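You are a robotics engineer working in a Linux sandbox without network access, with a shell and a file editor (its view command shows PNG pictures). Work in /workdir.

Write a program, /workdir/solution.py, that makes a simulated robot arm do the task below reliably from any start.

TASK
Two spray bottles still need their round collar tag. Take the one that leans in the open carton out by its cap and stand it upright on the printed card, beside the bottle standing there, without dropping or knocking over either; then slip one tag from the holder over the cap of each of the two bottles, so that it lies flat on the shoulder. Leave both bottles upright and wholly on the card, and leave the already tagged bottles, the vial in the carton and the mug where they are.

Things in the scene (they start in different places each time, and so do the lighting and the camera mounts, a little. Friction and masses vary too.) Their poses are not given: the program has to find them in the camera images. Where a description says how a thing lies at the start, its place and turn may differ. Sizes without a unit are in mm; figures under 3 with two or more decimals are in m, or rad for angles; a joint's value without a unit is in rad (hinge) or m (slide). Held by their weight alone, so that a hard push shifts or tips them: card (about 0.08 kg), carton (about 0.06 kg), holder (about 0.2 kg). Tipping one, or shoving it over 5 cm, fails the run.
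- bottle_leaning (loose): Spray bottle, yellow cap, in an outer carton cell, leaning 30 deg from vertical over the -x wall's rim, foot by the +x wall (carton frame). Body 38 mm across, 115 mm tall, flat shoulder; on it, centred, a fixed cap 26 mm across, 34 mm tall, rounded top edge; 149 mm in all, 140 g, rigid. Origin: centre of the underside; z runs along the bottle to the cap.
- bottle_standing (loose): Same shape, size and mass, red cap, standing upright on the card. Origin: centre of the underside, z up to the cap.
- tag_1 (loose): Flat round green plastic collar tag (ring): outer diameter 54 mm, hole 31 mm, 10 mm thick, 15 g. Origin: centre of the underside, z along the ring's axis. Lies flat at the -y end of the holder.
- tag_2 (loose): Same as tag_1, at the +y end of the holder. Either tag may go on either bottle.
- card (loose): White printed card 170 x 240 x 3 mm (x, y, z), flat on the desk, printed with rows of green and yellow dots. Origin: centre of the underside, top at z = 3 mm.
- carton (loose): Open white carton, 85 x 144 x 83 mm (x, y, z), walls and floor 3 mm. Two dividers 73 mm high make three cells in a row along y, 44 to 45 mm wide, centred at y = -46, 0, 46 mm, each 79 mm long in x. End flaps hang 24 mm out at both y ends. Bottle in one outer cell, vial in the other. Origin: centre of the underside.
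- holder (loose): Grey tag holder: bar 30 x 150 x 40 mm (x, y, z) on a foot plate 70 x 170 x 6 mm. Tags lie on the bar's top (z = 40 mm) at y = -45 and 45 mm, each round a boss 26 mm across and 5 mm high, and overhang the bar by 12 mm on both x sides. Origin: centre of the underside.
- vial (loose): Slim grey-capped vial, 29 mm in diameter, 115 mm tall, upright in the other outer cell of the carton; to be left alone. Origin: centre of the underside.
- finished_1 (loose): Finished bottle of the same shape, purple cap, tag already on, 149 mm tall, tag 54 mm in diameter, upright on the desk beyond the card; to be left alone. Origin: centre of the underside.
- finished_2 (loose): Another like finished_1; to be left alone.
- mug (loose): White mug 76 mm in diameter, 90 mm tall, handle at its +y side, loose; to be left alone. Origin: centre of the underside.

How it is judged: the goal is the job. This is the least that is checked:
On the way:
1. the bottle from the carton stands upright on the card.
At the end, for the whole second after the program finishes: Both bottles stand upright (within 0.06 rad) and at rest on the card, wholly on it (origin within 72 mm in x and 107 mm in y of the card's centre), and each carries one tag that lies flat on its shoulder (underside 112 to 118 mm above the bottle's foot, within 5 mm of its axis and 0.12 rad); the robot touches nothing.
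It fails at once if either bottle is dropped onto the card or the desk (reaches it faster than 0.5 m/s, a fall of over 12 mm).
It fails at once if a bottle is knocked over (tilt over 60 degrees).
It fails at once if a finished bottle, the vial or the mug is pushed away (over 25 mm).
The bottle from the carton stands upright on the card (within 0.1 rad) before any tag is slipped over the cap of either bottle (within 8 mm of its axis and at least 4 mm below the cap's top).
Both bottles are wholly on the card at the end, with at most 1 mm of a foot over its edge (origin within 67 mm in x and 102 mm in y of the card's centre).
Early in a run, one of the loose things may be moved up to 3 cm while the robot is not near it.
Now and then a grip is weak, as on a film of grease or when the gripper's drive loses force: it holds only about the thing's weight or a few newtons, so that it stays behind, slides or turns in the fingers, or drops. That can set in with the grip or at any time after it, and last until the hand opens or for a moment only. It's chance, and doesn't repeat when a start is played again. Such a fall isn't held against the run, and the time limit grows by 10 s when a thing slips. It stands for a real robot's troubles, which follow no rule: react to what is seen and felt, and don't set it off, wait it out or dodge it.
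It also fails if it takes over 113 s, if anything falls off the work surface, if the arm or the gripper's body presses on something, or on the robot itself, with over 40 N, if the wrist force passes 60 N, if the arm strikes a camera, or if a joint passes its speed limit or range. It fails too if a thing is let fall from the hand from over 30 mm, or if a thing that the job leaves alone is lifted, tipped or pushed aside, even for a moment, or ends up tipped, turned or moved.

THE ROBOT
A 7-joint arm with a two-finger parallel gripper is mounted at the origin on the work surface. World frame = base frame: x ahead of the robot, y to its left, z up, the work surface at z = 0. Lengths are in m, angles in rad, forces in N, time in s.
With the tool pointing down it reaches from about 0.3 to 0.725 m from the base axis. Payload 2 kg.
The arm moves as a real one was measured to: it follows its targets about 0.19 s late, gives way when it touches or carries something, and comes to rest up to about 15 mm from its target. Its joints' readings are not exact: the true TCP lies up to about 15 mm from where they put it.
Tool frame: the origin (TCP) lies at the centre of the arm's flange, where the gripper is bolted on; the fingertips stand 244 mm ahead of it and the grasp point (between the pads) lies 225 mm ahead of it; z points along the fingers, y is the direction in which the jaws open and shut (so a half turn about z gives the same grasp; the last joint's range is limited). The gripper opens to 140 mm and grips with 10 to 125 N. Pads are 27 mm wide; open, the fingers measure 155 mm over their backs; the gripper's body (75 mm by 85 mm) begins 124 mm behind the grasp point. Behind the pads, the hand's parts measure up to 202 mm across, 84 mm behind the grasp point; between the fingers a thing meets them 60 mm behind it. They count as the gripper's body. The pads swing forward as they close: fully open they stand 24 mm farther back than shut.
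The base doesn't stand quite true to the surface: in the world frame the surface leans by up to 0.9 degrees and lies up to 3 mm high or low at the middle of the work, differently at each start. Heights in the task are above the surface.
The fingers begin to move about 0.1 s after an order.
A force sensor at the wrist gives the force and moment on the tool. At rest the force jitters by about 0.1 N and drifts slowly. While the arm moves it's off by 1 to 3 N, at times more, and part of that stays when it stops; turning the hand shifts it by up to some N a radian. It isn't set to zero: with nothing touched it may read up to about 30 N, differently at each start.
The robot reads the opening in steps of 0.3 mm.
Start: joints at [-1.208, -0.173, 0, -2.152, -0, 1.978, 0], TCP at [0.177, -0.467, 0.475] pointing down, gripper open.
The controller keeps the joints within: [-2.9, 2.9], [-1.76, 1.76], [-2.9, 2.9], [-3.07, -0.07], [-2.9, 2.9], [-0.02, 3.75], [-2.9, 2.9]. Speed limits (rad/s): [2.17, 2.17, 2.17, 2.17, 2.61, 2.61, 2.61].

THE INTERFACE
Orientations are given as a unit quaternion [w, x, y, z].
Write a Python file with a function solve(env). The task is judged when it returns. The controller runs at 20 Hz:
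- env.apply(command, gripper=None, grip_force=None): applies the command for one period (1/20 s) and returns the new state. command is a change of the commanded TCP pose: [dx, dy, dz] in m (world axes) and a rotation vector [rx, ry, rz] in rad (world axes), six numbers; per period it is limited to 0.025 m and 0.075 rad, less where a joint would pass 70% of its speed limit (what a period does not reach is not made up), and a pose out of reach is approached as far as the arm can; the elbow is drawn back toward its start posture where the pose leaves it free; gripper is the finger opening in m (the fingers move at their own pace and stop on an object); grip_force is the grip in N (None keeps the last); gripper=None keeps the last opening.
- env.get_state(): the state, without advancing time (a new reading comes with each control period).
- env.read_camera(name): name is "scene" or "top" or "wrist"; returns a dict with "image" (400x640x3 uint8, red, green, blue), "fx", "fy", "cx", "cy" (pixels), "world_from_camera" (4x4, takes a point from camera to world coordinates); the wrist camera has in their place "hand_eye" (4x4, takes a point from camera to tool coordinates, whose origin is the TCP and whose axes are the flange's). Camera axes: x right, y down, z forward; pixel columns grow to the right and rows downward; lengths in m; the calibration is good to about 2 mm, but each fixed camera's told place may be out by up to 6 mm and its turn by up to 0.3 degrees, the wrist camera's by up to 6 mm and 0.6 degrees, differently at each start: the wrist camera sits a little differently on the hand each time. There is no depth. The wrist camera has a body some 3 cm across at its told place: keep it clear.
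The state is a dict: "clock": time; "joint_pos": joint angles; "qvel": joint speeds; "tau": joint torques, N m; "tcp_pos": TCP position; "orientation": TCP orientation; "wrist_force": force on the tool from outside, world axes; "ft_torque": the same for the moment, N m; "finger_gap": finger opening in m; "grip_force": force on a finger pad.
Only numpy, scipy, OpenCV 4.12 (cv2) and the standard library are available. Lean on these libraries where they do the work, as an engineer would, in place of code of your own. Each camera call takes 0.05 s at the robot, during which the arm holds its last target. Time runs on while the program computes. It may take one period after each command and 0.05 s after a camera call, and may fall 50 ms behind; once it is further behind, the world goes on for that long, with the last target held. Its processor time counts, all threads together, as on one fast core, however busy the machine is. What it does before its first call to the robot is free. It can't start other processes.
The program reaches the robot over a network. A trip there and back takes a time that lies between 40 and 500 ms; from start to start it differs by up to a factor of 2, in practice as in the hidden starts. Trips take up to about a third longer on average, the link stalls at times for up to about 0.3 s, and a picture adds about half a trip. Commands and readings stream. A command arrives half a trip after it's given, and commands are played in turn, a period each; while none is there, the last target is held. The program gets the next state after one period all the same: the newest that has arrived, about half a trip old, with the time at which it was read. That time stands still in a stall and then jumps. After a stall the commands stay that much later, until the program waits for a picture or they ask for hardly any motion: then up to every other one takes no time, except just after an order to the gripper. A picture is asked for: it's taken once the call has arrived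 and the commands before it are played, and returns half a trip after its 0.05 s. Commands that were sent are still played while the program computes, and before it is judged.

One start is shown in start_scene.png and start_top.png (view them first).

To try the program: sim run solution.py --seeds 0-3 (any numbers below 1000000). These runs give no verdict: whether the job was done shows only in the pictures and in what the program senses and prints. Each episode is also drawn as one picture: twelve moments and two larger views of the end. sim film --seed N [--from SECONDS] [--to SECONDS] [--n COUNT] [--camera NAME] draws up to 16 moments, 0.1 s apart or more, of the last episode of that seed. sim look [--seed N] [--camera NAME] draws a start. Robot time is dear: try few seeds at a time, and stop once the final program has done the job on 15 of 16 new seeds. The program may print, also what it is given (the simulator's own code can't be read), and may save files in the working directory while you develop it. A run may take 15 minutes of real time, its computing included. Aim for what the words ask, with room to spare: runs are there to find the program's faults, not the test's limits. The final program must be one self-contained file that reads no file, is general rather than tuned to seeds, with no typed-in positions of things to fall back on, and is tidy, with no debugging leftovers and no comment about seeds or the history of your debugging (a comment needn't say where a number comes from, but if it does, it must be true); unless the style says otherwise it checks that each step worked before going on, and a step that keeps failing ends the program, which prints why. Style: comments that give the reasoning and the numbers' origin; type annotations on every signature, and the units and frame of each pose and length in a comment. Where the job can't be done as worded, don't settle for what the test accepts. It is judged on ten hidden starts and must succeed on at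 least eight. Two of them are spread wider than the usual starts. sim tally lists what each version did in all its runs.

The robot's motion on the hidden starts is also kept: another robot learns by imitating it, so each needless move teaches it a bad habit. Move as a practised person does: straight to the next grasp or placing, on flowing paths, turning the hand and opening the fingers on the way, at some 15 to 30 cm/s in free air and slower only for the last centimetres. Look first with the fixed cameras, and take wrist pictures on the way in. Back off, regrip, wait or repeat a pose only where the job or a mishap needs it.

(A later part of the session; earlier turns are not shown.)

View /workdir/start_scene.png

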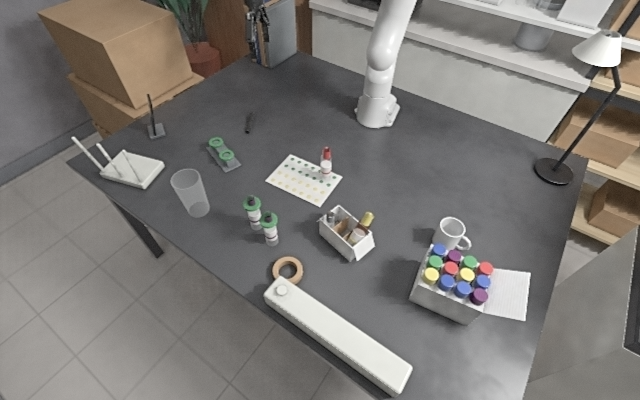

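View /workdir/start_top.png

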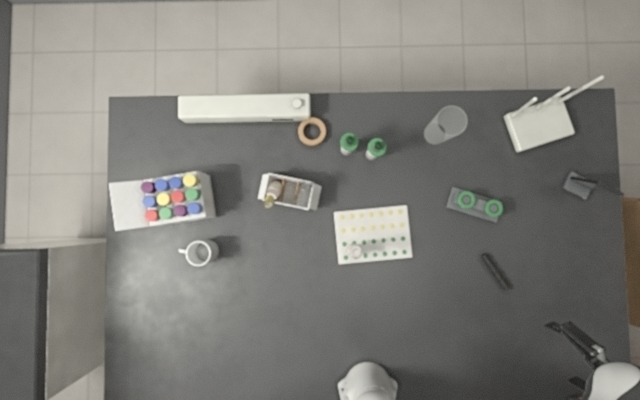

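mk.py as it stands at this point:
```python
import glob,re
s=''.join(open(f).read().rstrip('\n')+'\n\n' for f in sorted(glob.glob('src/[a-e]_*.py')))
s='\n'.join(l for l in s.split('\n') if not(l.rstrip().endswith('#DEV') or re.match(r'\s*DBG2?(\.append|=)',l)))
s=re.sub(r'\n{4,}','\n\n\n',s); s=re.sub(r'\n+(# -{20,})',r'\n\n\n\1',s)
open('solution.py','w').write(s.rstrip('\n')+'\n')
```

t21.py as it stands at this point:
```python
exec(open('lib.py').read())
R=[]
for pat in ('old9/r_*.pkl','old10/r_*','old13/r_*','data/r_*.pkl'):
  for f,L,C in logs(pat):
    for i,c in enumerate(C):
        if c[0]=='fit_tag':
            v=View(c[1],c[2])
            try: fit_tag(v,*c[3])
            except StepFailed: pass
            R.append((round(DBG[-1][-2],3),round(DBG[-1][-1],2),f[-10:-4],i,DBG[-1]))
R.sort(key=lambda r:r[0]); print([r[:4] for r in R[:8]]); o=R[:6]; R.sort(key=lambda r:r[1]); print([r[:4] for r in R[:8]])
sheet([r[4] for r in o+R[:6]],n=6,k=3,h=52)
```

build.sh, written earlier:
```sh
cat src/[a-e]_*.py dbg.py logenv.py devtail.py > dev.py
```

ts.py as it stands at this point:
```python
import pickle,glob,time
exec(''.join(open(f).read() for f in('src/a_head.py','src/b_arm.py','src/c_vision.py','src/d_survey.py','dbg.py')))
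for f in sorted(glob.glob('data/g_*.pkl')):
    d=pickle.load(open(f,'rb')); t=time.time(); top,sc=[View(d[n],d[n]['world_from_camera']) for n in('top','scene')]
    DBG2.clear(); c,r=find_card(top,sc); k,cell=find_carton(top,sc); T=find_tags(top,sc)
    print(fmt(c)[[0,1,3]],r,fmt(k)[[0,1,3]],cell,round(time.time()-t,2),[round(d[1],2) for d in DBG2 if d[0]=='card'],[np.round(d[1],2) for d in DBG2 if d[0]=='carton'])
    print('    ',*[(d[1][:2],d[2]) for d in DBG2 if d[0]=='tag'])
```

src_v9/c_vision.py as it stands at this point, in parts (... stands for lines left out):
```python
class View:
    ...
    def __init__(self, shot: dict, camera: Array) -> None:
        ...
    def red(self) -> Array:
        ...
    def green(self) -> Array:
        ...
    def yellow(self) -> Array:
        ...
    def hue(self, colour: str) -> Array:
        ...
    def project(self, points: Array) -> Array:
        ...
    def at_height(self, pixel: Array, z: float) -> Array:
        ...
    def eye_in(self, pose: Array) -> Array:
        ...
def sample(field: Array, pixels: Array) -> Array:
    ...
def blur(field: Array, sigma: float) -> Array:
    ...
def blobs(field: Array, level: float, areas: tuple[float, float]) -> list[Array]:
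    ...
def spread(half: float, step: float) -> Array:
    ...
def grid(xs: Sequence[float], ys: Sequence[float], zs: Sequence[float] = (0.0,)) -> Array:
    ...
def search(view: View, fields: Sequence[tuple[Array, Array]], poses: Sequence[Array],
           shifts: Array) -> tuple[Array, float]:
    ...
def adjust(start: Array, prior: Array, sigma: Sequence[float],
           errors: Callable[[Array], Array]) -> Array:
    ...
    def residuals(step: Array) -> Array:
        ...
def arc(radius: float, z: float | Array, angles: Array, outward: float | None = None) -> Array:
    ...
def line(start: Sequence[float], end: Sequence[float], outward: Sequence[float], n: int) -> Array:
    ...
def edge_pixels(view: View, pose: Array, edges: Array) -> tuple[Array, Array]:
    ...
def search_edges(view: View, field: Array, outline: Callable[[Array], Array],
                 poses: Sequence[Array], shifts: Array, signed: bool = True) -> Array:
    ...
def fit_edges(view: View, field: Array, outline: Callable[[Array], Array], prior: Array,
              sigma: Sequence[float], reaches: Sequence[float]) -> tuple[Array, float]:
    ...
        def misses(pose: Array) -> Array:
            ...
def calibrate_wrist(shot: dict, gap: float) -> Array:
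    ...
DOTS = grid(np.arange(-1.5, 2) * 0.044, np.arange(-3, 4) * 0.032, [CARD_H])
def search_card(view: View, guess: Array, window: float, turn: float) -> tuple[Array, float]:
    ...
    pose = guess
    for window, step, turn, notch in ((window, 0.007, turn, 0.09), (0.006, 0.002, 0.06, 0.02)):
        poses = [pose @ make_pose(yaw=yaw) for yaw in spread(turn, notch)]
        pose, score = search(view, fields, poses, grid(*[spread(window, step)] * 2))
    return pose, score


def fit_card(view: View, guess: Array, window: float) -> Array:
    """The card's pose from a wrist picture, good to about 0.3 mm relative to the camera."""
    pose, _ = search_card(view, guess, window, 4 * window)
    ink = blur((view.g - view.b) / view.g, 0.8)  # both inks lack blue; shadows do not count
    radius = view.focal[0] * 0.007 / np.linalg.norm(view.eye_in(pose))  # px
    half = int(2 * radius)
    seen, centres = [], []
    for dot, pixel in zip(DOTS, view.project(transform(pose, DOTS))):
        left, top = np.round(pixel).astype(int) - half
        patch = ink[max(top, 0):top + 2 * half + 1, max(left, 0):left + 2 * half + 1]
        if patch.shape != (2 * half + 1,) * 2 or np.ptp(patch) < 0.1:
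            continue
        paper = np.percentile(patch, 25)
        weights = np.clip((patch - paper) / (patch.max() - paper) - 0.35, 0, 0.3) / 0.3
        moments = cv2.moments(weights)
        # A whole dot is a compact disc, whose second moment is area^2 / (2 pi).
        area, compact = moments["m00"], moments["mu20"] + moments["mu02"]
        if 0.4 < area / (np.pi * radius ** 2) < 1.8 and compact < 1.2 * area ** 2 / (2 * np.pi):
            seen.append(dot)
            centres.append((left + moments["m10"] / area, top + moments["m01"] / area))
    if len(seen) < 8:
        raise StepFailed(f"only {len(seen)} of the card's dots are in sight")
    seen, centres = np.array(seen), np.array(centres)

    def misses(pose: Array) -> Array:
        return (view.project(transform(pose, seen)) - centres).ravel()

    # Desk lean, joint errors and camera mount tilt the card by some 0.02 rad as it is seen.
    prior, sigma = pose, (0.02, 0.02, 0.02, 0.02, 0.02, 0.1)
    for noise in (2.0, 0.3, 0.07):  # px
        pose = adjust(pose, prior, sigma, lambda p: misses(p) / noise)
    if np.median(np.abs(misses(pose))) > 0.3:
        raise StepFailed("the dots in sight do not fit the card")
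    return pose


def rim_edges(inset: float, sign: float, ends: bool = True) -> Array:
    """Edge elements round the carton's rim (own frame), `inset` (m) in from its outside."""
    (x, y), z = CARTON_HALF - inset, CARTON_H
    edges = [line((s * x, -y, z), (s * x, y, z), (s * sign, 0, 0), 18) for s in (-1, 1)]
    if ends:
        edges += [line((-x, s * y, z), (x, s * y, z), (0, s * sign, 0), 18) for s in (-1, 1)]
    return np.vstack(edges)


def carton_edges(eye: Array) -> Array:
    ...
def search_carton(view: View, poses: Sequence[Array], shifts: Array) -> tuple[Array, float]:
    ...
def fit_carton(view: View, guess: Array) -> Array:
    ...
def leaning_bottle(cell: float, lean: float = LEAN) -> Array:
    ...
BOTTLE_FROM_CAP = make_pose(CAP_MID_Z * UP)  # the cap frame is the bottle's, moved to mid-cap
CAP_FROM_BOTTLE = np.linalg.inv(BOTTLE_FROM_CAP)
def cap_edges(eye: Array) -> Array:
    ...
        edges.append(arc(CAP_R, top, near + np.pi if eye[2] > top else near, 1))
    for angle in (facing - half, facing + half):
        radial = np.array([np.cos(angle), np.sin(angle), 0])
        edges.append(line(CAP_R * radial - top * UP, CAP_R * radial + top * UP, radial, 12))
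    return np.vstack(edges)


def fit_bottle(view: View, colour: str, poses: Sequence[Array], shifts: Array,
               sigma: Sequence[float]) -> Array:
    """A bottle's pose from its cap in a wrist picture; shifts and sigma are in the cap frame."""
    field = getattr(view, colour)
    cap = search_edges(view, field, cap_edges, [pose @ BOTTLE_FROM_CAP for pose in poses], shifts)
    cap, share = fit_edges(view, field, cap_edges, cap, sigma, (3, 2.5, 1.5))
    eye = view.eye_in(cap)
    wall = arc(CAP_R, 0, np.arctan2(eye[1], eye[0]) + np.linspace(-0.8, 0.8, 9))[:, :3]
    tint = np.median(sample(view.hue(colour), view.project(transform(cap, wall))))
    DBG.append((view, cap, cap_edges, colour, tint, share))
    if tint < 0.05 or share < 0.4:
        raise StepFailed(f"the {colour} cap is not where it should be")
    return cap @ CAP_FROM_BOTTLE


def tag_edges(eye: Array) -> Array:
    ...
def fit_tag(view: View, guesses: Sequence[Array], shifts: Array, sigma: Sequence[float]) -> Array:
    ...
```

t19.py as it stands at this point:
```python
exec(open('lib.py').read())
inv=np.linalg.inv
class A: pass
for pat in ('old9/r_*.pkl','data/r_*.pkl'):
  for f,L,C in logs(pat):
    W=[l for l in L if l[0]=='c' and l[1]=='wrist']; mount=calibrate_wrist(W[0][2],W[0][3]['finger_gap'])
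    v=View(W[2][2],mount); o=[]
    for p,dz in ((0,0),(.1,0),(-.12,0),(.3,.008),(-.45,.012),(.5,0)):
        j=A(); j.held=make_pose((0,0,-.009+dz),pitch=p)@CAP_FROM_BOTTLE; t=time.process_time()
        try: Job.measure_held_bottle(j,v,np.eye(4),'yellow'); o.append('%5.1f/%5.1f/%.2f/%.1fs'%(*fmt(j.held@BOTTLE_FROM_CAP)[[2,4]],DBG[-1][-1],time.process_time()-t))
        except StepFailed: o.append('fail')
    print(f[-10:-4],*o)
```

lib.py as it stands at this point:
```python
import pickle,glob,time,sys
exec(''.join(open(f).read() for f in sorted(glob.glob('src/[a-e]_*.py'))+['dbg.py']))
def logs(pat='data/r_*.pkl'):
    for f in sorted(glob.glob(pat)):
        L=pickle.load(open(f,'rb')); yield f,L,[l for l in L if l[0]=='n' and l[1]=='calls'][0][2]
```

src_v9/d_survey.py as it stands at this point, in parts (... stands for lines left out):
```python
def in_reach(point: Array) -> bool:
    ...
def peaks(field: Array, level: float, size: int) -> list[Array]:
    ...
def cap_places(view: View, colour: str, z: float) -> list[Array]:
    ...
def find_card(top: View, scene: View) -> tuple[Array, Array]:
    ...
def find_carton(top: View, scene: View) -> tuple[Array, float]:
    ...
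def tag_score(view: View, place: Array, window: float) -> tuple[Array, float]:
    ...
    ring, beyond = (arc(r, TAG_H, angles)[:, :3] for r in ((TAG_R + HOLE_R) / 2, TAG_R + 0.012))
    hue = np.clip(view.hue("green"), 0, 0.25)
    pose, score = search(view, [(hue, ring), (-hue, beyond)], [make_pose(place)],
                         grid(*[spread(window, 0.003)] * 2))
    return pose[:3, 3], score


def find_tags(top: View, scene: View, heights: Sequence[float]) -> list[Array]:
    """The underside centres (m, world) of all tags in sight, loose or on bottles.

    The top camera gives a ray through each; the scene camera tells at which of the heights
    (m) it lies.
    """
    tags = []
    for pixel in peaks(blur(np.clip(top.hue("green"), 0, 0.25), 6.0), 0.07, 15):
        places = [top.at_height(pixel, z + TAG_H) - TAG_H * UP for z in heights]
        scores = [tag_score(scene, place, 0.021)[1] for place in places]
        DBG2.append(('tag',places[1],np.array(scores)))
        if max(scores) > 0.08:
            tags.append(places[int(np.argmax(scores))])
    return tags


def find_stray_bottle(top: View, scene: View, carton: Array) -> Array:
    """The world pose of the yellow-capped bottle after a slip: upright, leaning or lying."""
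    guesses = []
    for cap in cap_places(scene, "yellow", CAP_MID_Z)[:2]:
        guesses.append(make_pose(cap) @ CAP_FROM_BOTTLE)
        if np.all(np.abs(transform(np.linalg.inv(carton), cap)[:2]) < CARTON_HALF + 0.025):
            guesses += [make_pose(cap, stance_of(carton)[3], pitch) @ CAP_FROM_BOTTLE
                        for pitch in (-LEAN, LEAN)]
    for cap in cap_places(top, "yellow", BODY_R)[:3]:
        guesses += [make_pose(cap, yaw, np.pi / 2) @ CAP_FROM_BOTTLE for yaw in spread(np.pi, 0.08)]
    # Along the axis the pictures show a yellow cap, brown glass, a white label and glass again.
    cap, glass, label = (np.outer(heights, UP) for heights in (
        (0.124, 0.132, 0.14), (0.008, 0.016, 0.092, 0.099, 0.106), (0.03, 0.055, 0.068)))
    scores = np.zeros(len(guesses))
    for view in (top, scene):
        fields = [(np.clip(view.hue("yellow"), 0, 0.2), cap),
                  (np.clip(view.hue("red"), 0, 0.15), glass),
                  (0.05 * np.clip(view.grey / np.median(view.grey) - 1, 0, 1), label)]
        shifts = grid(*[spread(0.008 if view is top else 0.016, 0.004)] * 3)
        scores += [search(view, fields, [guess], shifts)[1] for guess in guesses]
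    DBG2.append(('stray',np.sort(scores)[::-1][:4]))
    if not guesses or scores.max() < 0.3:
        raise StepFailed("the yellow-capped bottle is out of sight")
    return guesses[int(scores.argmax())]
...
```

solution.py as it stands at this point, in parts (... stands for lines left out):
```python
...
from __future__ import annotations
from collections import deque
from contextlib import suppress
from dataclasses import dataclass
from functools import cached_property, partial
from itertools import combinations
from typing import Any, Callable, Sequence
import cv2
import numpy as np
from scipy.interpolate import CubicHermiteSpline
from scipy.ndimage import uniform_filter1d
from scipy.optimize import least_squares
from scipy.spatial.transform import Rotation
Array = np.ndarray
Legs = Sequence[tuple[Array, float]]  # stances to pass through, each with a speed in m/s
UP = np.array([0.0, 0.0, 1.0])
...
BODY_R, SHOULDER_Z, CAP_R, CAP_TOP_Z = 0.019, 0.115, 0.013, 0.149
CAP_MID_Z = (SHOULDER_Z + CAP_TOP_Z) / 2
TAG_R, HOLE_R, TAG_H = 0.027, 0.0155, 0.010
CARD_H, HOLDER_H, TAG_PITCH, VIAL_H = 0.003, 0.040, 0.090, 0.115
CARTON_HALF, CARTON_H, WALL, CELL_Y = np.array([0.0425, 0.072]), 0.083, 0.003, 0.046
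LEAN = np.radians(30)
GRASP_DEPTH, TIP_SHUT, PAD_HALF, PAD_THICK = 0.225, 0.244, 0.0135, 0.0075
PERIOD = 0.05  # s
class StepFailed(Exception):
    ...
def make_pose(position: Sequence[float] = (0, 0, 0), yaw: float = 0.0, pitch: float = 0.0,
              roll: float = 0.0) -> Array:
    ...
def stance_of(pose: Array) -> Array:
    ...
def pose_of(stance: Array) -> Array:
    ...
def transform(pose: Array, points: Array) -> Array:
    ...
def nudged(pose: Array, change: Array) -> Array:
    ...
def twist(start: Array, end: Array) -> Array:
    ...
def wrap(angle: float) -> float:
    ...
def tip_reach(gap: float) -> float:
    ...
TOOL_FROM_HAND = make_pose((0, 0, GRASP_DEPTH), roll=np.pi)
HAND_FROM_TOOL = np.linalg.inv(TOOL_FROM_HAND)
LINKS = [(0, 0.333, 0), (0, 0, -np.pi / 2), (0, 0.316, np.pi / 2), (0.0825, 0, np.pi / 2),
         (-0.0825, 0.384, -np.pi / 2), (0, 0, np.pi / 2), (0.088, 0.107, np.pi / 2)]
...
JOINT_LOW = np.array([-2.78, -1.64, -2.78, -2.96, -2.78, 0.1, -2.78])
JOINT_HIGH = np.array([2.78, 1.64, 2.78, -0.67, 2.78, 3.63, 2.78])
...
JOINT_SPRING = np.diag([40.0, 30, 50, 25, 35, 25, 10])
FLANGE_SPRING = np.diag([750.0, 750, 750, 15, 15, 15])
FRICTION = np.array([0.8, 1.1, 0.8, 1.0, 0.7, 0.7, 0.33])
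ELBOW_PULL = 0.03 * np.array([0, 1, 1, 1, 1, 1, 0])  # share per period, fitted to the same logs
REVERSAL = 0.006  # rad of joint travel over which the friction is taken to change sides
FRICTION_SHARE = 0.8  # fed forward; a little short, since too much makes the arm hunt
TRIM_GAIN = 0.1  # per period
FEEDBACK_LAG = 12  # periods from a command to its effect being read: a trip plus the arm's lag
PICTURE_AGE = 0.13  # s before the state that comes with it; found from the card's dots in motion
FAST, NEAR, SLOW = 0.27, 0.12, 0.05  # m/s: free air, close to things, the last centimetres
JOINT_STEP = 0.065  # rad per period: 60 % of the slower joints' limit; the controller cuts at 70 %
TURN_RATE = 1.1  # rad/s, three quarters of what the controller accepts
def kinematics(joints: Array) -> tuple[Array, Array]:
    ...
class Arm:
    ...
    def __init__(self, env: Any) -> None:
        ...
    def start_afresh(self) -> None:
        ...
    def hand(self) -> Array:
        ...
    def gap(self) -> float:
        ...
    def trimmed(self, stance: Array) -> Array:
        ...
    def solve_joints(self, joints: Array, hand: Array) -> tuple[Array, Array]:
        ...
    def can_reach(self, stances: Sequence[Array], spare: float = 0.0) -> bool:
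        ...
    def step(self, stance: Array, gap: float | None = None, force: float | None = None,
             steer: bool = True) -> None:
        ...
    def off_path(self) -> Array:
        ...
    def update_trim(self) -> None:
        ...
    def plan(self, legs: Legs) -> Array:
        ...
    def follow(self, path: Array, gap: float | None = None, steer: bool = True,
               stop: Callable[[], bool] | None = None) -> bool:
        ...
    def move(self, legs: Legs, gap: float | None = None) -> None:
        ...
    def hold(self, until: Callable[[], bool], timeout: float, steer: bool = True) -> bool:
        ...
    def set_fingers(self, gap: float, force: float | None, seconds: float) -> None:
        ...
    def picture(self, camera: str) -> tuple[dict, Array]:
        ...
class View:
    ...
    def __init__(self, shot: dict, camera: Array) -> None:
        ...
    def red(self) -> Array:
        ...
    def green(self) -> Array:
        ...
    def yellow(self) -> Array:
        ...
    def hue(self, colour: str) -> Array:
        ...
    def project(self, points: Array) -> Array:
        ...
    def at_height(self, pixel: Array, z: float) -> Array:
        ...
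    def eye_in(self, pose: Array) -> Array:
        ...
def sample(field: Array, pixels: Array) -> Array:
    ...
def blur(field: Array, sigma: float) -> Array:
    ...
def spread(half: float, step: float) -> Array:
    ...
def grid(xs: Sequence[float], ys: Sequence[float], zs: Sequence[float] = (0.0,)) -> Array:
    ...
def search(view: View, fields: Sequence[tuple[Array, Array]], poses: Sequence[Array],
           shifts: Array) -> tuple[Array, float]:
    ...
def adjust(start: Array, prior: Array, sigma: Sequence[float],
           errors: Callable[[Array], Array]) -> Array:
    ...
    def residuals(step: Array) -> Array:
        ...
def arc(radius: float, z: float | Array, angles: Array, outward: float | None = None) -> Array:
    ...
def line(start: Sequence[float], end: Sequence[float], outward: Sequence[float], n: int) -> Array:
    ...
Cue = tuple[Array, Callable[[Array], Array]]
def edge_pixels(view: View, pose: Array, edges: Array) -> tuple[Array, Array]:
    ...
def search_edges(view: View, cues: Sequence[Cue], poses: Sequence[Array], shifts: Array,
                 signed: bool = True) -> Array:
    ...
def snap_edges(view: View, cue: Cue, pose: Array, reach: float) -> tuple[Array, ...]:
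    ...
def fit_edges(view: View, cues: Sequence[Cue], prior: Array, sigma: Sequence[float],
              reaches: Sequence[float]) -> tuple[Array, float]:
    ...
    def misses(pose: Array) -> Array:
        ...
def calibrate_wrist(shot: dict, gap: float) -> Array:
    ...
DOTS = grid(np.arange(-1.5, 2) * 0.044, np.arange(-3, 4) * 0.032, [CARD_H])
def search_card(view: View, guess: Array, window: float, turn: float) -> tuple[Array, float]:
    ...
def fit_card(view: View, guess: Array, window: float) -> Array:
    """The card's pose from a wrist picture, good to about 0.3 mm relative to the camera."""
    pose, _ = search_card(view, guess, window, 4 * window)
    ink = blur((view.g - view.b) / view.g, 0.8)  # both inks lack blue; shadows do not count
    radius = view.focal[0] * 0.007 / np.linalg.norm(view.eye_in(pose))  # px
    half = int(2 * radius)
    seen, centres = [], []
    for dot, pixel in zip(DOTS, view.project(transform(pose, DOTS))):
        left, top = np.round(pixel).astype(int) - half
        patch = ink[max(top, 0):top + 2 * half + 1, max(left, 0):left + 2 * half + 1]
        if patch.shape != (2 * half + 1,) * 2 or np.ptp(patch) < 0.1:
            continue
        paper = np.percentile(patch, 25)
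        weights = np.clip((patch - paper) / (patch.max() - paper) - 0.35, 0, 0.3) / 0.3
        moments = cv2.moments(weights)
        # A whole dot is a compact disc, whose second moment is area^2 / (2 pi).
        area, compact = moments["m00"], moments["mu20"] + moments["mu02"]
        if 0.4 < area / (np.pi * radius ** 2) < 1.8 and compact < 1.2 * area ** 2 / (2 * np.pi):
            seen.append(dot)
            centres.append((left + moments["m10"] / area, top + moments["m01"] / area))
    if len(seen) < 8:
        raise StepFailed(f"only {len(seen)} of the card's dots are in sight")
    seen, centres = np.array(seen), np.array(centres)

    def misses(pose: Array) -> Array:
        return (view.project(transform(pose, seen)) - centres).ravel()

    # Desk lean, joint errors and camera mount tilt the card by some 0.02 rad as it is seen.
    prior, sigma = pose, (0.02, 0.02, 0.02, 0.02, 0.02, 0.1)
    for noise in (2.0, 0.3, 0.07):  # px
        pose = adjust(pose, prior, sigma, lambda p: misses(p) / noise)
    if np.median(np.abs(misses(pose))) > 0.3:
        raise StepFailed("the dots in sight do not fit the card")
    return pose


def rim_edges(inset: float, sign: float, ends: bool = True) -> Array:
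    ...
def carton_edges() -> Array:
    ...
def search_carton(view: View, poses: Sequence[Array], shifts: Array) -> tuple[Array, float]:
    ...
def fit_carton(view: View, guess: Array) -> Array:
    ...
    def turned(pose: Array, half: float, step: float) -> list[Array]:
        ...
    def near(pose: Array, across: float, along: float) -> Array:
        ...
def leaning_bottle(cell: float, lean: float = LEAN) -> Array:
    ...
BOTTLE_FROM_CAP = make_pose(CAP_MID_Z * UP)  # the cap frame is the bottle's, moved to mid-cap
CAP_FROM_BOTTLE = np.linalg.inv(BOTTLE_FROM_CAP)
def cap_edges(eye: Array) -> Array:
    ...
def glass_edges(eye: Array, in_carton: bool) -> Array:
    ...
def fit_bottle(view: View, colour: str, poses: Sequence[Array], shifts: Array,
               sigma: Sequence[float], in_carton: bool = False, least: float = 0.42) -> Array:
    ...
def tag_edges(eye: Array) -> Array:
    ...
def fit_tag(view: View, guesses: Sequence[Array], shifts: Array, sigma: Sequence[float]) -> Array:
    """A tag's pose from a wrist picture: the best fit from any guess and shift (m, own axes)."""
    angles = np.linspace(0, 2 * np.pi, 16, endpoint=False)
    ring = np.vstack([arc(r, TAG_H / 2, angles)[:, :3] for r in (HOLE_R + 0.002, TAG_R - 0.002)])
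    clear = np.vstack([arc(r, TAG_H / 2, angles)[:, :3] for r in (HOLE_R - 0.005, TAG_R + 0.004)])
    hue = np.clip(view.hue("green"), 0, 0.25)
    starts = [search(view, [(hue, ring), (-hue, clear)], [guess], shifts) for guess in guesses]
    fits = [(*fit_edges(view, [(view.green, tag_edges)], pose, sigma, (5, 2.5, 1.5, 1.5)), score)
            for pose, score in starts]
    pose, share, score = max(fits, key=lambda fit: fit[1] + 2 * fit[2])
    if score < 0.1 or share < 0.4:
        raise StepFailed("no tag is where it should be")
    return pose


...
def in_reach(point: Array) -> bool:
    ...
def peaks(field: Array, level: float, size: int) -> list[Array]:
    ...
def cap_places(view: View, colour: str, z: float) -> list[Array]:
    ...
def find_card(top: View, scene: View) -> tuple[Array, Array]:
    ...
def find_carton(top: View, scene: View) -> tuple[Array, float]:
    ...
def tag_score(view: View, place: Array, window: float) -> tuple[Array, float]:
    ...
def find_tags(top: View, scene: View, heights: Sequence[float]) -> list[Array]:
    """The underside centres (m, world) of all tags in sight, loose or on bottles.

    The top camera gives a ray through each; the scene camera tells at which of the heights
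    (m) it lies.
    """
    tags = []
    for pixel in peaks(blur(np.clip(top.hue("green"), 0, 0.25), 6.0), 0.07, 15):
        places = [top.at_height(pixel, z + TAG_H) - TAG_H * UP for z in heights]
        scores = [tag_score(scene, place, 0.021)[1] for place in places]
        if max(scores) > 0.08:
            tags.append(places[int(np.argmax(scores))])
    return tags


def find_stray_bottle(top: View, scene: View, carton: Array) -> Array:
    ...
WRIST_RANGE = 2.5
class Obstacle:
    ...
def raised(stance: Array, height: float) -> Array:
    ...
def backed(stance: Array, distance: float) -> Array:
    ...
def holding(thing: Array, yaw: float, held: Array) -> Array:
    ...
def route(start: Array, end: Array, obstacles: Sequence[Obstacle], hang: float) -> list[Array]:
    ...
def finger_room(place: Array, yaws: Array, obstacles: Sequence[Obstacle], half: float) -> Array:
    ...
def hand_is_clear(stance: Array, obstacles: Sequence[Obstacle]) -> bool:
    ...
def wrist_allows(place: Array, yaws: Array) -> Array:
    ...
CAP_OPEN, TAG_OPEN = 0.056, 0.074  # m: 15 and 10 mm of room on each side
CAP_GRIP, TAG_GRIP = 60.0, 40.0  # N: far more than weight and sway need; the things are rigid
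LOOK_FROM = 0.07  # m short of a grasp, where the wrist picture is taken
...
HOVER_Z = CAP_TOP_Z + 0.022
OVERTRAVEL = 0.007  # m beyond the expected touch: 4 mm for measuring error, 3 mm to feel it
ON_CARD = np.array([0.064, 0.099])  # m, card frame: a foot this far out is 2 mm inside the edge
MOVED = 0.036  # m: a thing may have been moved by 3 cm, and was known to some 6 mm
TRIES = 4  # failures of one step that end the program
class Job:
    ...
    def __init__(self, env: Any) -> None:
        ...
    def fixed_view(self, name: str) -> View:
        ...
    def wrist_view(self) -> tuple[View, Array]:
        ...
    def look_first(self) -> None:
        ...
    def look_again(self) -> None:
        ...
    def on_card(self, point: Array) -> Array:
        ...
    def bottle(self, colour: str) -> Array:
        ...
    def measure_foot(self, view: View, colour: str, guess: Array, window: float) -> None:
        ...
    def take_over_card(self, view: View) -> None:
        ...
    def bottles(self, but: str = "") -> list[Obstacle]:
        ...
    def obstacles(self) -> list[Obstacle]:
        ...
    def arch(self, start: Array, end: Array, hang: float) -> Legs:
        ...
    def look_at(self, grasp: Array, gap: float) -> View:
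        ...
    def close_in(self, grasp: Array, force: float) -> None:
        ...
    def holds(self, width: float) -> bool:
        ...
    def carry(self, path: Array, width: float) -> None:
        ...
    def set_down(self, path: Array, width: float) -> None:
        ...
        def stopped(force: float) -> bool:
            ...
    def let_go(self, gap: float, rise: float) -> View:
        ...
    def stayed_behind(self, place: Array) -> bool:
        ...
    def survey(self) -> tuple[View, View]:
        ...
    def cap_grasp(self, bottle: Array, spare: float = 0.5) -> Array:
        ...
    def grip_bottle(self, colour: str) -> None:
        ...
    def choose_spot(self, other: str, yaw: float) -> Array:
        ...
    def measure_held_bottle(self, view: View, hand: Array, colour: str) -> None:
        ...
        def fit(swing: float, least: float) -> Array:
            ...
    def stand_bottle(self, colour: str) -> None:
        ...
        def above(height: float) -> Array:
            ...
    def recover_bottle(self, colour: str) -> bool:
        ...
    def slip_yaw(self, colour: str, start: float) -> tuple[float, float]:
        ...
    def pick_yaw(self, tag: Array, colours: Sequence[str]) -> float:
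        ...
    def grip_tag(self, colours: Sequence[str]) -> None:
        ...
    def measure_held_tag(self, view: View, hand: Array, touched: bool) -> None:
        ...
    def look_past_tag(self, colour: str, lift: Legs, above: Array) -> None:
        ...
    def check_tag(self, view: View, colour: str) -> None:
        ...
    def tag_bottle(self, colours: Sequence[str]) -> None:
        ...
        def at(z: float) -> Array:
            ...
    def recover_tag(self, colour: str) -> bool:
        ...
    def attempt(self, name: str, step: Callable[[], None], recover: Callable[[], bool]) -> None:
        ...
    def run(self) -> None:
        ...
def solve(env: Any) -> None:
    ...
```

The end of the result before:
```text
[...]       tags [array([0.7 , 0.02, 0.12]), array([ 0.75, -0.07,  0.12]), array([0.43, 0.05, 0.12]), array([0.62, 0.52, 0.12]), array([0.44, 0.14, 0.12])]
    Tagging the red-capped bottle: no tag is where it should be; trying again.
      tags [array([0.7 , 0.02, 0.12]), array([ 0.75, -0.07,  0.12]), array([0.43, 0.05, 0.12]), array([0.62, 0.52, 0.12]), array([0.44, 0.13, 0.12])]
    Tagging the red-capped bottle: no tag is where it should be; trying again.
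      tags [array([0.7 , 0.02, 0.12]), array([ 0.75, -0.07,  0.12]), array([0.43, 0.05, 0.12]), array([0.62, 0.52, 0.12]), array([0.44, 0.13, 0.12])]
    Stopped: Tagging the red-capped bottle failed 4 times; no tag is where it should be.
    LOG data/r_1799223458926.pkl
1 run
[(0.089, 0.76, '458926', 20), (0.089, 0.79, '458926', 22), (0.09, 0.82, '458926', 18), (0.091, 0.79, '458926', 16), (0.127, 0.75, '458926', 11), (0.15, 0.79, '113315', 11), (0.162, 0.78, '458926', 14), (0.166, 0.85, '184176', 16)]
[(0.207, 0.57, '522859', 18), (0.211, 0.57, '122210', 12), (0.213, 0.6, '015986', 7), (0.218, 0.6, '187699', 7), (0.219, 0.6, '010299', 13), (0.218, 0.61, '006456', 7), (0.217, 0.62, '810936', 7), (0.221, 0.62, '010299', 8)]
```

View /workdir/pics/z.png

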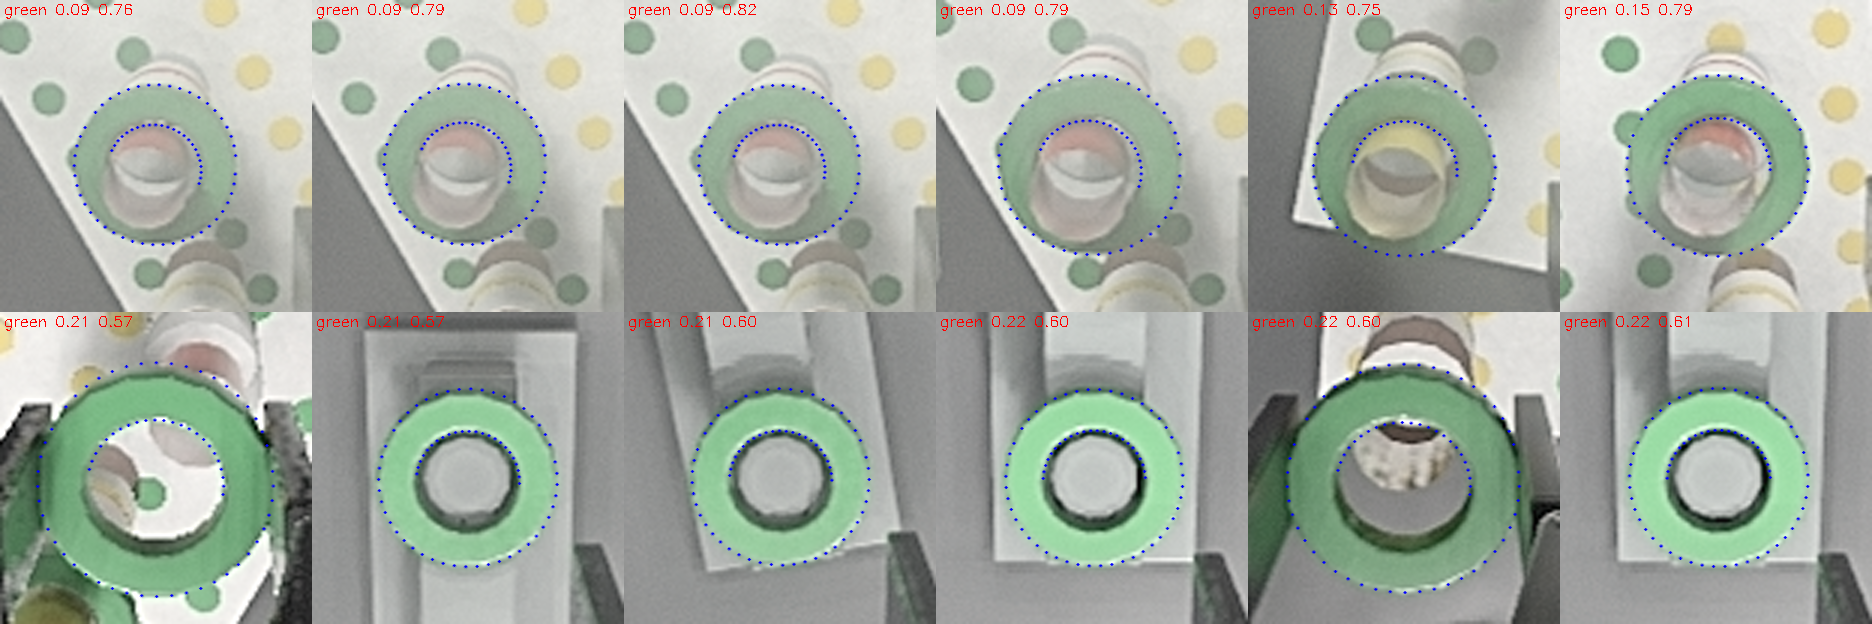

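```bash
cd /workdir; cat > t22.py <<'E'
exec(open('lib.py').read())
inv=np.linalg.inv
FP=[];ND=[];M=[];seen=set();TI=[]
src=open('src/c_vision.py').read(); a=src.index('def fit_card'); b=src.index('def rim_edges')
def variant(th):
    G=dict(globals()); exec(src[a:b].replace('< 0.1:','< %g:'%th).replace("    if len(seen) < 8:","    ND.append(len(seen))\n    if len(seen) < 8:"),G); return G['fit_card']
f1,f2=variant(.1),variant(.05); D=[]
for pat in ('old/r_*','old9/r_*.pkl','old10/r_*','old13/r_*','data/r_*.pkl'):
  for f,L,C in logs(pat):
    S=[l for l in L if l[0]=='c' and l[1]=='scene']; T=[l for l in L if l[0]=='c' and l[1]=='top']
    mk=lambda l:View(l[2],l[2]['world_from_camera']); s0,top=mk(S[0]),mk(T[0]); key=tuple(np.round(top.camera[:3,3],4))
    if key in seen or len(C)<8: continue
    seen.add(key); DBG2.clear(); card,red=find_card(top,s0); car,cell=find_carton(top,s0); n=len(DBG2); tags=find_tags(top,s0,(HOLDER_H,SHOULDER_Z))
    low=[t for t in tags if t[2]<.08 and in_reach(t)]
    pk=lambda v,c,p,s,cl: float(blur(np.clip(v.hue(c),0,cl),s)[tuple(np.round(v.project(p)).astype(int)[::-1])])
    ycap=transform(car@leaning_bottle(cell),[0,0,CAP_MID_Z]); yc=min(cap_places(s0,'yellow',ycap[2]),key=lambda c:np.linalg.norm(c-ycap))
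    M.append([[d[1] for d in DBG2 if d[0]=='card'][-1],max([d[1] for d in DBG2 if d[0]=='carton'][-1]),pk(s0,'red',red+CAP_MID_Z*UP,2.5,.6),pk(s0,'yellow',yc,2.5,.6),min(pk(top,'green',t+TAG_H*UP,6,.25) for t in low),min(tag_score(s0,t,.021)[1] for t in low)])
    for i,c in enumerate(C):
        if c[0]=='fit_bottle' and c[3][0]=='red' and c[4] is not None:
            fit_bottle(View(c[1],c[2]),*c[3]); TI.append(DBG[-1][-2:])
        if c[0]=='fit_bottle' and i==6 and c[4] is not None:
            try: fit_tag(View(c[1],c[2]),[c[4]@make_pose(SHOULDER_Z*UP)],grid(*[spread(0.012, 0.002)] * 2, (0, 0.012, 0.024, 0.036)),(0.005, 0.005, 0.02, 0.05, 0.05, 0.01))
            except StepFailed: pass
            FP.append(DBG[-1][-2:])
        if c[0]=='fit_card' and c[4] is not None:
            v=View(c[1],c[2]); p,q=f1(v,*c[3]),f2(v,*c[3]); D.append((ND[-2],ND[-1],np.linalg.norm(transform(p,[0,0,.15])-transform(q,[0,0,.15]))*1e3))
        DBG.clear()
FP=np.array(FP); M=np.array(M); D=np.array(D); TI=np.array(TI); np.set_printoptions(precision=3)
print(len(M),'false tag max',FP.max(0)); print('card carton redcap yellowcap toptag scenetag (thr .08 .08 .08 .08 .07 .08)\n',np.sort(M,0)[:3],np.median(M,0))
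print('dots',D[np.argsort(D[:,0])][:8],D[:,2].max()); print('red tint/share',np.sort(TI,0)[:4])
E
python t22.py
```

```text
27 false tag max [0.034 0.278]
card carton redcap yellowcap toptag scenetag (thr .08 .08 .08 .08 .07 .08)
 [[0.133 0.135 0.32  0.187 0.087 0.133]
 [0.135 0.144 0.349 0.188 0.091 0.134]
 [0.137 0.145 0.351 0.193 0.094 0.139]] [0.153 0.172 0.438 0.231 0.116 0.155]
dots [[11. 11.  0.]
 [13. 13.  0.]
 [14. 14.  0.]
 [14. 14.  0.]
 [14. 14.  0.]
 [14. 14.  0.]
 [14. 14.  0.]
 [14. 14.  0.]] 0.2661898907873132
red tint/share [[0.084 0.562]
 [0.084 0.594]
 [0.09  0.615]
 [0.113 0.625]]
```

```bash
cd /workdir; cat > t23.py <<'E'
exec(open('lib.py').read())
src=open('src/d_survey.py').read(); a=src.index('def find_tags'); b=src.index('def find_stray')
G=dict(globals()); exec(src[a:b].replace('0.07, 15','0.045, 15'),G); seen=set(); n=0; ex=[]
for pat in ('old/r_*','old9/r_*.pkl','old10/r_*','old13/r_*','data/r_*.pkl'):
  for f,L,C in logs(pat):
    S=[l for l in L if l[0]=='c' and l[1]=='scene']; T=[l for l in L if l[0]=='c' and l[1]=='top']
    mk=lambda l:View(l[2],l[2]['world_from_camera'])
    for k,t in enumerate(T):
        s=min(S,key=lambda s:abs(s[3]['clock']-t[3]['clock'])); top,s0=mk(t),mk(s); H=(HOLDER_H,SHOULDER_Z) if k==0 else (0,HOLDER_H,SHOULDER_Z)
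        A=find_tags(top,s0,H); DBG2.clear(); B=G['find_tags'](top,s0,H); n+=1
        ex+=[d[2].max() for d in DBG2 if d[2].max()<.08]
        if len(A)!=len(B): print(f[-10:-4],k,np.round(B[len(A):],2))
print(n,'rejected scene scores',np.sort(ex)[-6:])
E
python t23.py
```

```text
122210 0 [[0.55 0.6  0.12]]
810936 0 [[0.55 0.6  0.12]]
955399 0 [[0.55 0.6  0.12]]
006456 0 [[0.54 0.6  0.12]]
015986 0 [[0.55 0.6  0.12]]
184176 0 [[0.55 0.6  0.12]]
187699 0 [[0.54 0.6  0.12]]
458926 0 [[0.55 0.59 0.12]]
458926 1 [[0.55 0.59 0.12]]
458926 2 [[0.55 0.59 0.12]]
458926 3 [[0.55 0.59 0.12]]
68 rejected scene scores [0.04 0.08 0.08]
```

```bash
cd /workdir; cat > ed.py <<'E'
def rep(s,a,b):
    assert s.count(a)==1,(s.count(a),a); return s.replace(a,b)
p='src/c_vision.py'; s=open(p).read()
s=rep(s,"    if score < 0.1 or share < 0.4:\n","    # Glare halves a tag's usual score of 0.2; a bare bottle gives 0.03 and a share under 0.3.\n    if score < 0.045 or share < 0.42:\n")
s=rep(s,"np.ptp(patch) < 0.1:","np.ptp(patch) < 0.05:")
open(p,'w').write(s)
p='src/d_survey.py'; s=open(p).read()
s=rep(s,"6.0), 0.07, 15):","6.0), 0.05, 15):  # a tag gives 0.1")
open(p,'w').write(s)
E
python ed.py; sh build.sh; python mk.py; awk 'length>100{print FNR": "length}' solution.py; python t21.py | head -1; sed -n 1,60p solution.py; sim run solution.py --seeds 400-405 2>&1 | grep -v drawn| cut -c1-200
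```

```text
[(0.089, 0.76, '458926', 20), (0.089, 0.79, '458926', 22), (0.09, 0.82, '458926', 18), (0.091, 0.79, '458926', 16), (0.127, 0.75, '458926', 11), (0.15, 0.79, '113315', 11), (0.162, 0.78, '458926', 14), (0.166, 0.85, '184176', 16)]
"""Stand the leaning spray bottle on the card, then slip a collar tag over each bottle.

The fixed cameras find everything to about a centimetre. The tag's hole leaves only 2.5 mm
round the cap, so every grasp and placing is then measured with the wrist camera: the card's
dots tie its pictures together, and the finger pads tie the camera to the hand.

Units are m, rad, N and s throughout; pixels are marked px. Frames:
  world  the robot's base frame, as the joint readings or a fixed camera's calibration give it
  tool   origin at the flange, z along the fingers, y along the jaws' travel
  hand   the tool frame moved to the grasp point and turned half round x, so that z points back
         up the fingers and an upright thing held from above has no turn in it
  own    a thing's own frame from the task's description (origin on its underside, z up)
A "pose" is a 4x4 matrix from own (or hand, or camera) coordinates to the frame named.
A "stance" is a hand pose in the world as [x, y, z, yaw, pitch, roll] (intrinsic z, y, x).
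"""
from __future__ import annotations

from collections import deque
from contextlib import suppress
from dataclasses import dataclass
from functools import cached_property, partial
from itertools import combinations
from typing import Any, Callable, Sequence

import cv2
import numpy as np
from scipy.interpolate import CubicHermiteSpline
from scipy.ndimage import uniform_filter1d
from scipy.optimize import least_squares
from scipy.spatial.transform import Rotation

Array = np.ndarray
Legs = Sequence[tuple[Array, float]]  # stances to pass through, each with a speed in m/s
UP = np.array([0.0, 0.0, 1.0])

# Sizes from the task's description, m, in each thing's own frame.
BODY_R, SHOULDER_Z, CAP_R, CAP_TOP_Z = 0.019, 0.115, 0.013, 0.149
CAP_MID_Z = (SHOULDER_Z + CAP_TOP_Z) / 2
TAG_R, HOLE_R, TAG_H = 0.027, 0.0155, 0.010
CARD_H, HOLDER_H, TAG_PITCH, VIAL_H = 0.003, 0.040, 0.090, 0.115
CARTON_HALF, CARTON_H, WALL, CELL_Y = np.array([0.0425, 0.072]), 0.083, 0.003, 0.046
LEAN = np.radians(30)
GRASP_DEPTH, TIP_SHUT, PAD_HALF, PAD_THICK = 0.225, 0.244, 0.0135, 0.0075
PERIOD = 0.05  # s


class StepFailed(Exception):
    """A step did not work; the message says what was seen or felt."""


# ---------------------------------------------------------------------------- geometry

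def make_pose(position: Sequence[float] = (0, 0, 0), yaw: float = 0.0, pitch: float = 0.0,
              roll: float = 0.0) -> Array:
    """Pose from a position (m) and intrinsic z, y, x angles (rad)."""
    pose = np.eye(4)
    pose[:3, :3] = Rotation.from_euler("ZYX", [yaw, pitch, roll]).as_matrix()
    pose[:3, 3] = position
    return pose

seed 400: ran (37.16 s, 0.39 s of it while the program computed)
  peaks (forces smoothed over 0.04 s; joint_speed as a share of its limit): {'wrist_N': 7.36, 'joint_speed': 0.42}
  printed:
    Both bottles stand on the card, each with a tag flat on its shoulder.
seed 401: ran (40.49 s, 0.5 s of it while the program computed)
  peaks (forces smoothed over 0.04 s; joint_speed as a share of its limit): {'wrist_N': 7.57, 'joint_speed': 0.42}
  printed:
    Both bottles stand on the card, each with a tag flat on its shoulder.
seed 402: ran (36.03 s, 0.38 s of it while the program computed)
  peaks (forces smoothed over 0.04 s; joint_speed as a share of its limit): {'wrist_N': 8.75, 'joint_speed': 0.42}
  printed:
    Both bottles stand on the card, each with a tag flat on its shoulder.
seed 403: ran (38.59 s, 0.47 s of it while the program computed)
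  peaks (forces smoothed over 0.04 s; joint_speed as a share of its limit): {'wrist_N': 7.99, 'joint_speed': 0.4}
  printed:
    Both bottles stand on the card, each with a tag flat on its shoulder.
seed 404: ran (36.79 s, 0.36 s of it while the program computed)
  peaks (forces smoothed over 0.04 s; joint_speed as a share of its limit): {'wrist_N': 7.73, 'joint_speed': 0.35}
  printed:
    Both bottles stand on the card, each with a tag flat on its shoulder.
seed 405: ran (36.99 s, 0.69 s of it while the program computed)
  peaks (forces smoothed over 0.04 s; joint_speed as a share of its limit): {'wrist_N': 7.2, 'joint_speed': 0.38}
  printed:
    Both bottles stand on the card, each with a tag flat on its shoulder.
6 run
```

```bash
cd /workdir; sim run solution.py --seeds 406-410 2>&1 | grep -v drawn| cut -c1-200; sim tally | tail -1
```

```text
seed 406: ran (37.87 s, 0.49 s of it while the program computed)
  peaks (forces smoothed over 0.04 s; joint_speed as a share of its limit): {'wrist_N': 7.06, 'joint_speed': 0.41}
  printed:
    Both bottles stand on the card, each with a tag flat on its shoulder.
seed 407: ran (36.98 s, 0.33 s of it while the program computed)
  peaks (forces smoothed over 0.04 s; joint_speed as a share of its limit): {'wrist_N': 6.99, 'joint_speed': 0.42}
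  printed:
    Both bottles stand on the card, each with a tag flat on its shoulder.
seed 408: ran (35.21 s, 0.39 s of it while the program computed)
  peaks (forces smoothed over 0.04 s; joint_speed as a share of its limit): {'wrist_N': 6.35, 'joint_speed': 0.46}
  printed:
    Both bottles stand on the card, each with a tag flat on its shoulder.
seed 409: ran (33.53 s, 0.51 s of it while the program computed)
  peaks (forces smoothed over 0.04 s; joint_speed as a share of its limit): {'wrist_N': 6.29, 'joint_speed': 0.46}
  printed:
    Both bottles stand on the card, each with a tag flat on its shoulder.
seed 410: ran (39.84 s, 0.5 s of it while the program computed)
  peaks (forces smoothed over 0.04 s; joint_speed as a share of its limit): {'wrist_N': 5.97, 'joint_speed': 0.42}
  printed:
    Both bottles stand on the card, each with a tag flat on its shoulder.
5 run
version 20, solution.py as it stands: 11 runs, on seeds 400-410; peak wrist force 9 N, highest fall 0 mm, largest shift of a thing to be left alone 2 mm
```

```bash
cd /workdir; sim run solution.py --seeds 411-415 2>&1 | grep -v drawn| cut -c1-200; sim tally | tail -8; python - <<'E'
import cv2,glob,numpy as np
o=[]
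for s in range(400,416):
    im=cv2.imread(glob.glob(f'/workdir/pics/film_*_{s}.png')[0])[675:,:600]; im=cv2.resize(im,(480,360),interpolation=cv2.INTER_AREA); cv2.putText(im,str(s),(400,22),0,.7,(0,0,255),2); o.append(im)
cv2.imwrite('/workdir/pics/z.png',np.vstack([np.hstack(o[i:i+4]) for i in range(0,16,4)]))
E
```

View /workdir/pics/z.png

```text
seed 411: ran (38.6 s, 0.57 s of it while the program computed)
  peaks (forces smoothed over 0.04 s; joint_speed as a share of its limit): {'wrist_N': 7.42, 'joint_speed': 0.47}
  printed:
    Both bottles stand on the card, each with a tag flat on its shoulder.
seed 412: ran (37.64 s, 0.41 s of it while the program computed)
  peaks (forces smoothed over 0.04 s; joint_speed as a share of its limit): {'wrist_N': 8.09, 'joint_speed': 0.42}
  printed:
    Both bottles stand on the card, each with a tag flat on its shoulder.
seed 413: ran (33.83 s, 0.57 s of it while the program computed)
  peaks (forces smoothed over 0.04 s; joint_speed as a share of its limit): {'wrist_N': 8.05, 'joint_speed': 0.39}
  printed:
    Both bottles stand on the card, each with a tag flat on its shoulder.
seed 414: ran (38.51 s, 0.45 s of it while the program computed)
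  peaks (forces smoothed over 0.04 s; joint_speed as a share of its limit): {'wrist_N': 5.83, 'joint_speed': 0.4}
  printed:
    Both bottles stand on the card, each with a tag flat on its shoulder.
seed 415: ran (36.9 s, 0.47 s of it while the program computed)
  peaks (forces smoothed over 0.04 s; joint_speed as a share of its limit): {'wrist_N': 7.12, 'joint_speed': 0.47}
  printed:
    Both bottles stand on the card, each with a tag flat on its shoulder.
5 run
version 13, dev.py: 4 runs, on seeds 108-111; peak wrist force 8 N, highest fall 0 mm, largest shift of a thing to be left alone 3 mm
version 14, dev_b.py: 1 runs, on seeds 112; peak wrist force 14 N, highest fall 0 mm, largest shift of a thing to be left alone 4 mm
version 15, dev_f.py: 2 runs, on seeds 10,113; peak wrist force 20 N, highest fall 123 mm, largest shift of a thing to be left alone 1 mm
version 16, solution.py: 10 runs, on seeds 200-209; peak wrist force 14 N, highest fall 0 mm, largest shift of a thing to be left alone 2 mm
version 17, dev.py: 1 runs, on seeds 204; peak wrist force 7 N, highest fall 0 mm, largest shift of a thing to be left alone 2 mm
version 18, solution.py: 6 runs, on seeds 300-305; peak wrist force 8 N, highest fall 0 mm, largest shift of a thing to be left alone 3 mm
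version 19, dev.py: 1 runs, on seeds 301; peak wrist force 7 N, highest fall 0 mm, largest shift of a thing to be left alone 3 mm
version 20, solution.py as it stands: 16 runs, on seeds 400-415; peak wrist force 9 N, highest fall 0 mm, largest shift of a thing to be left alone 2 mm
```

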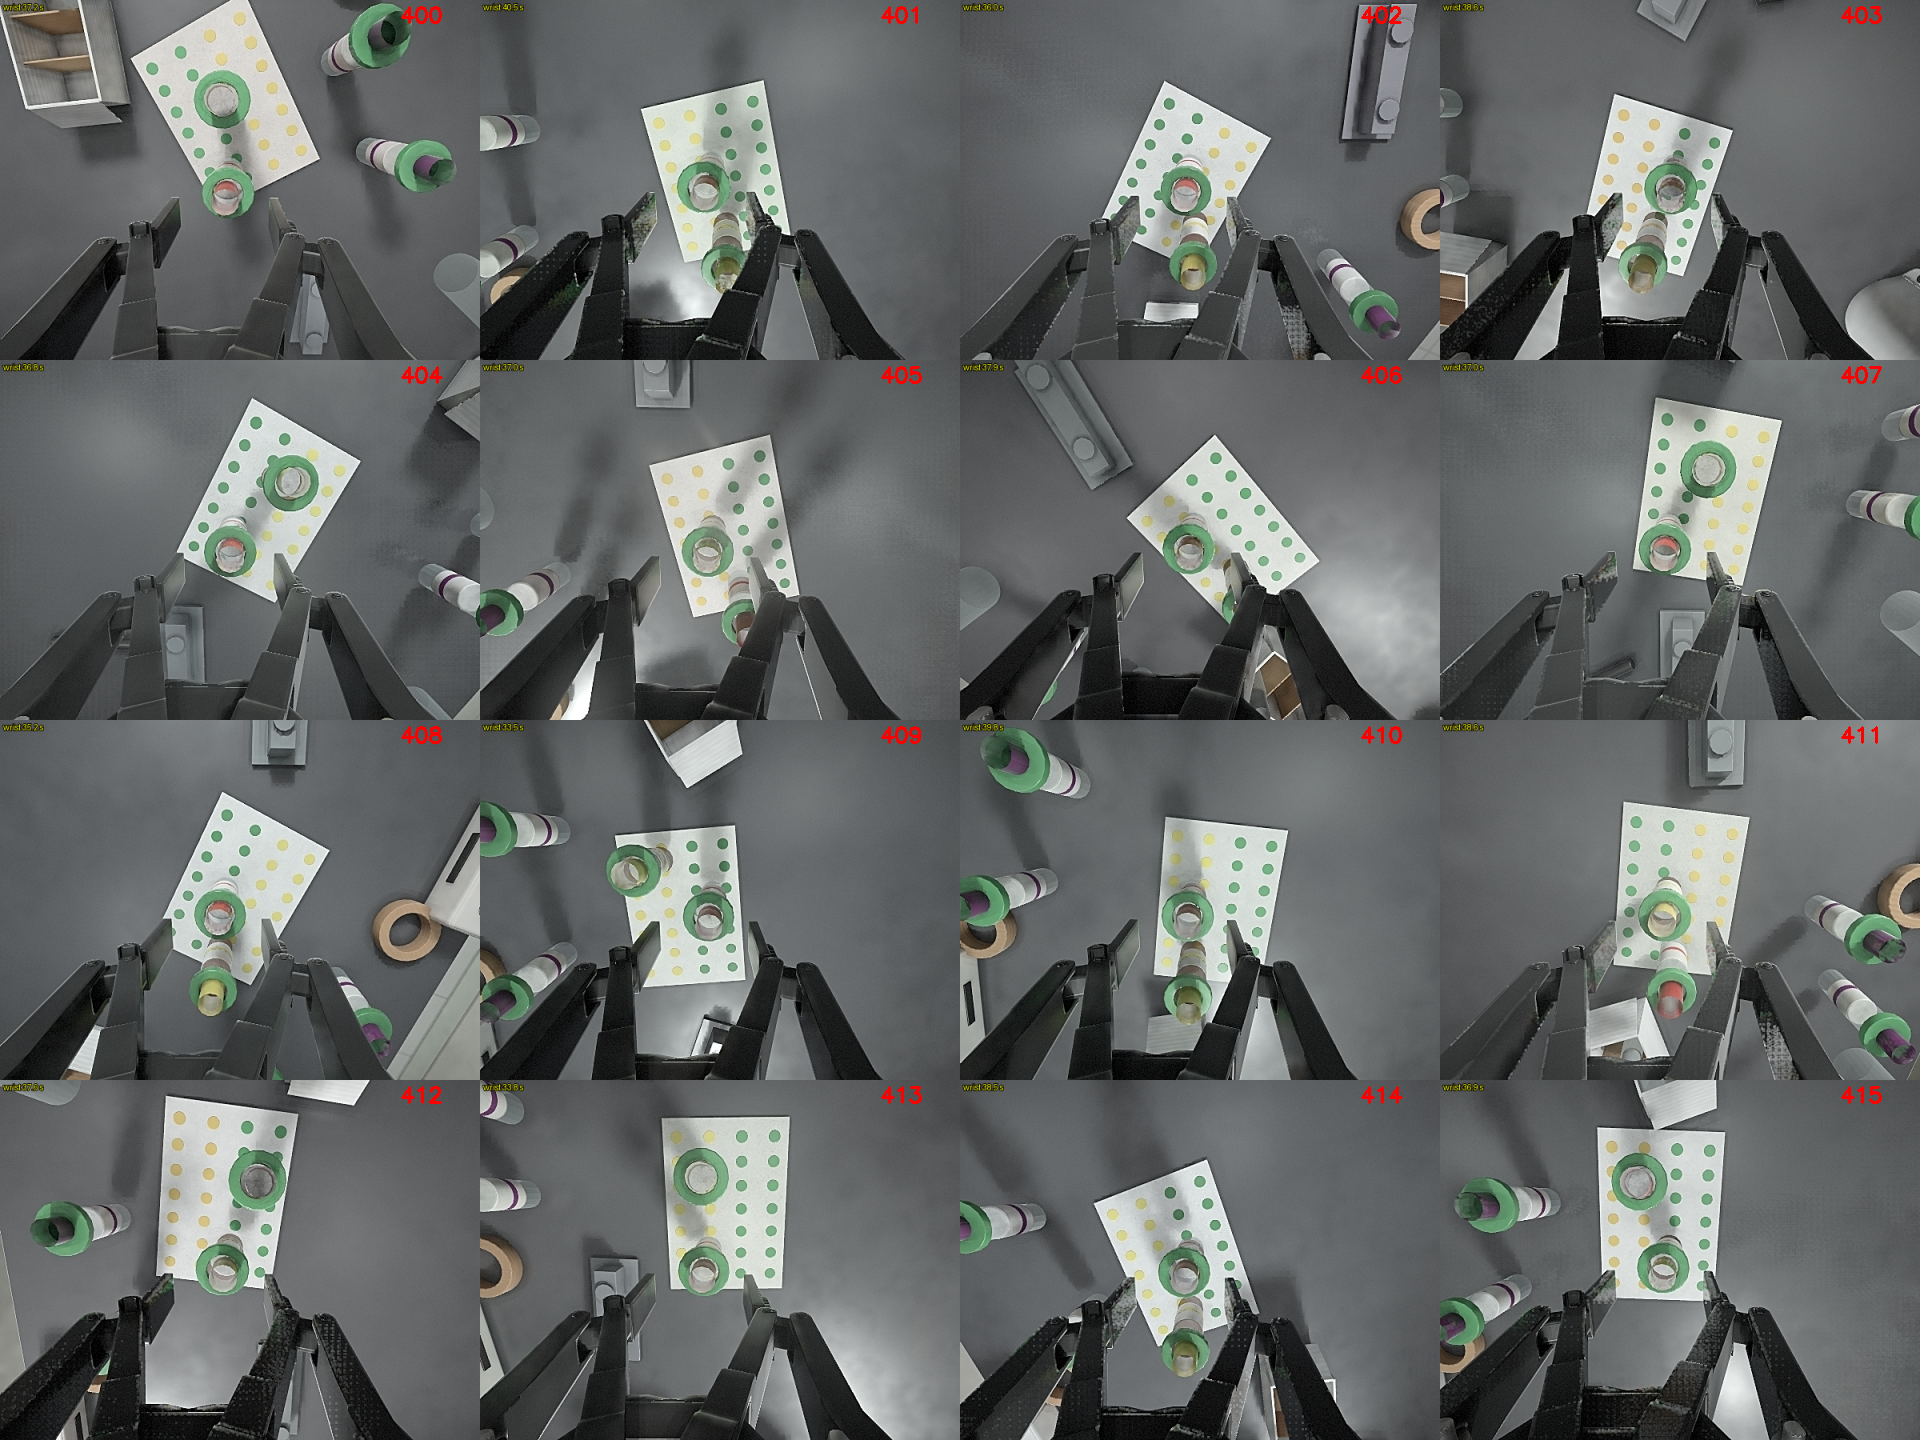

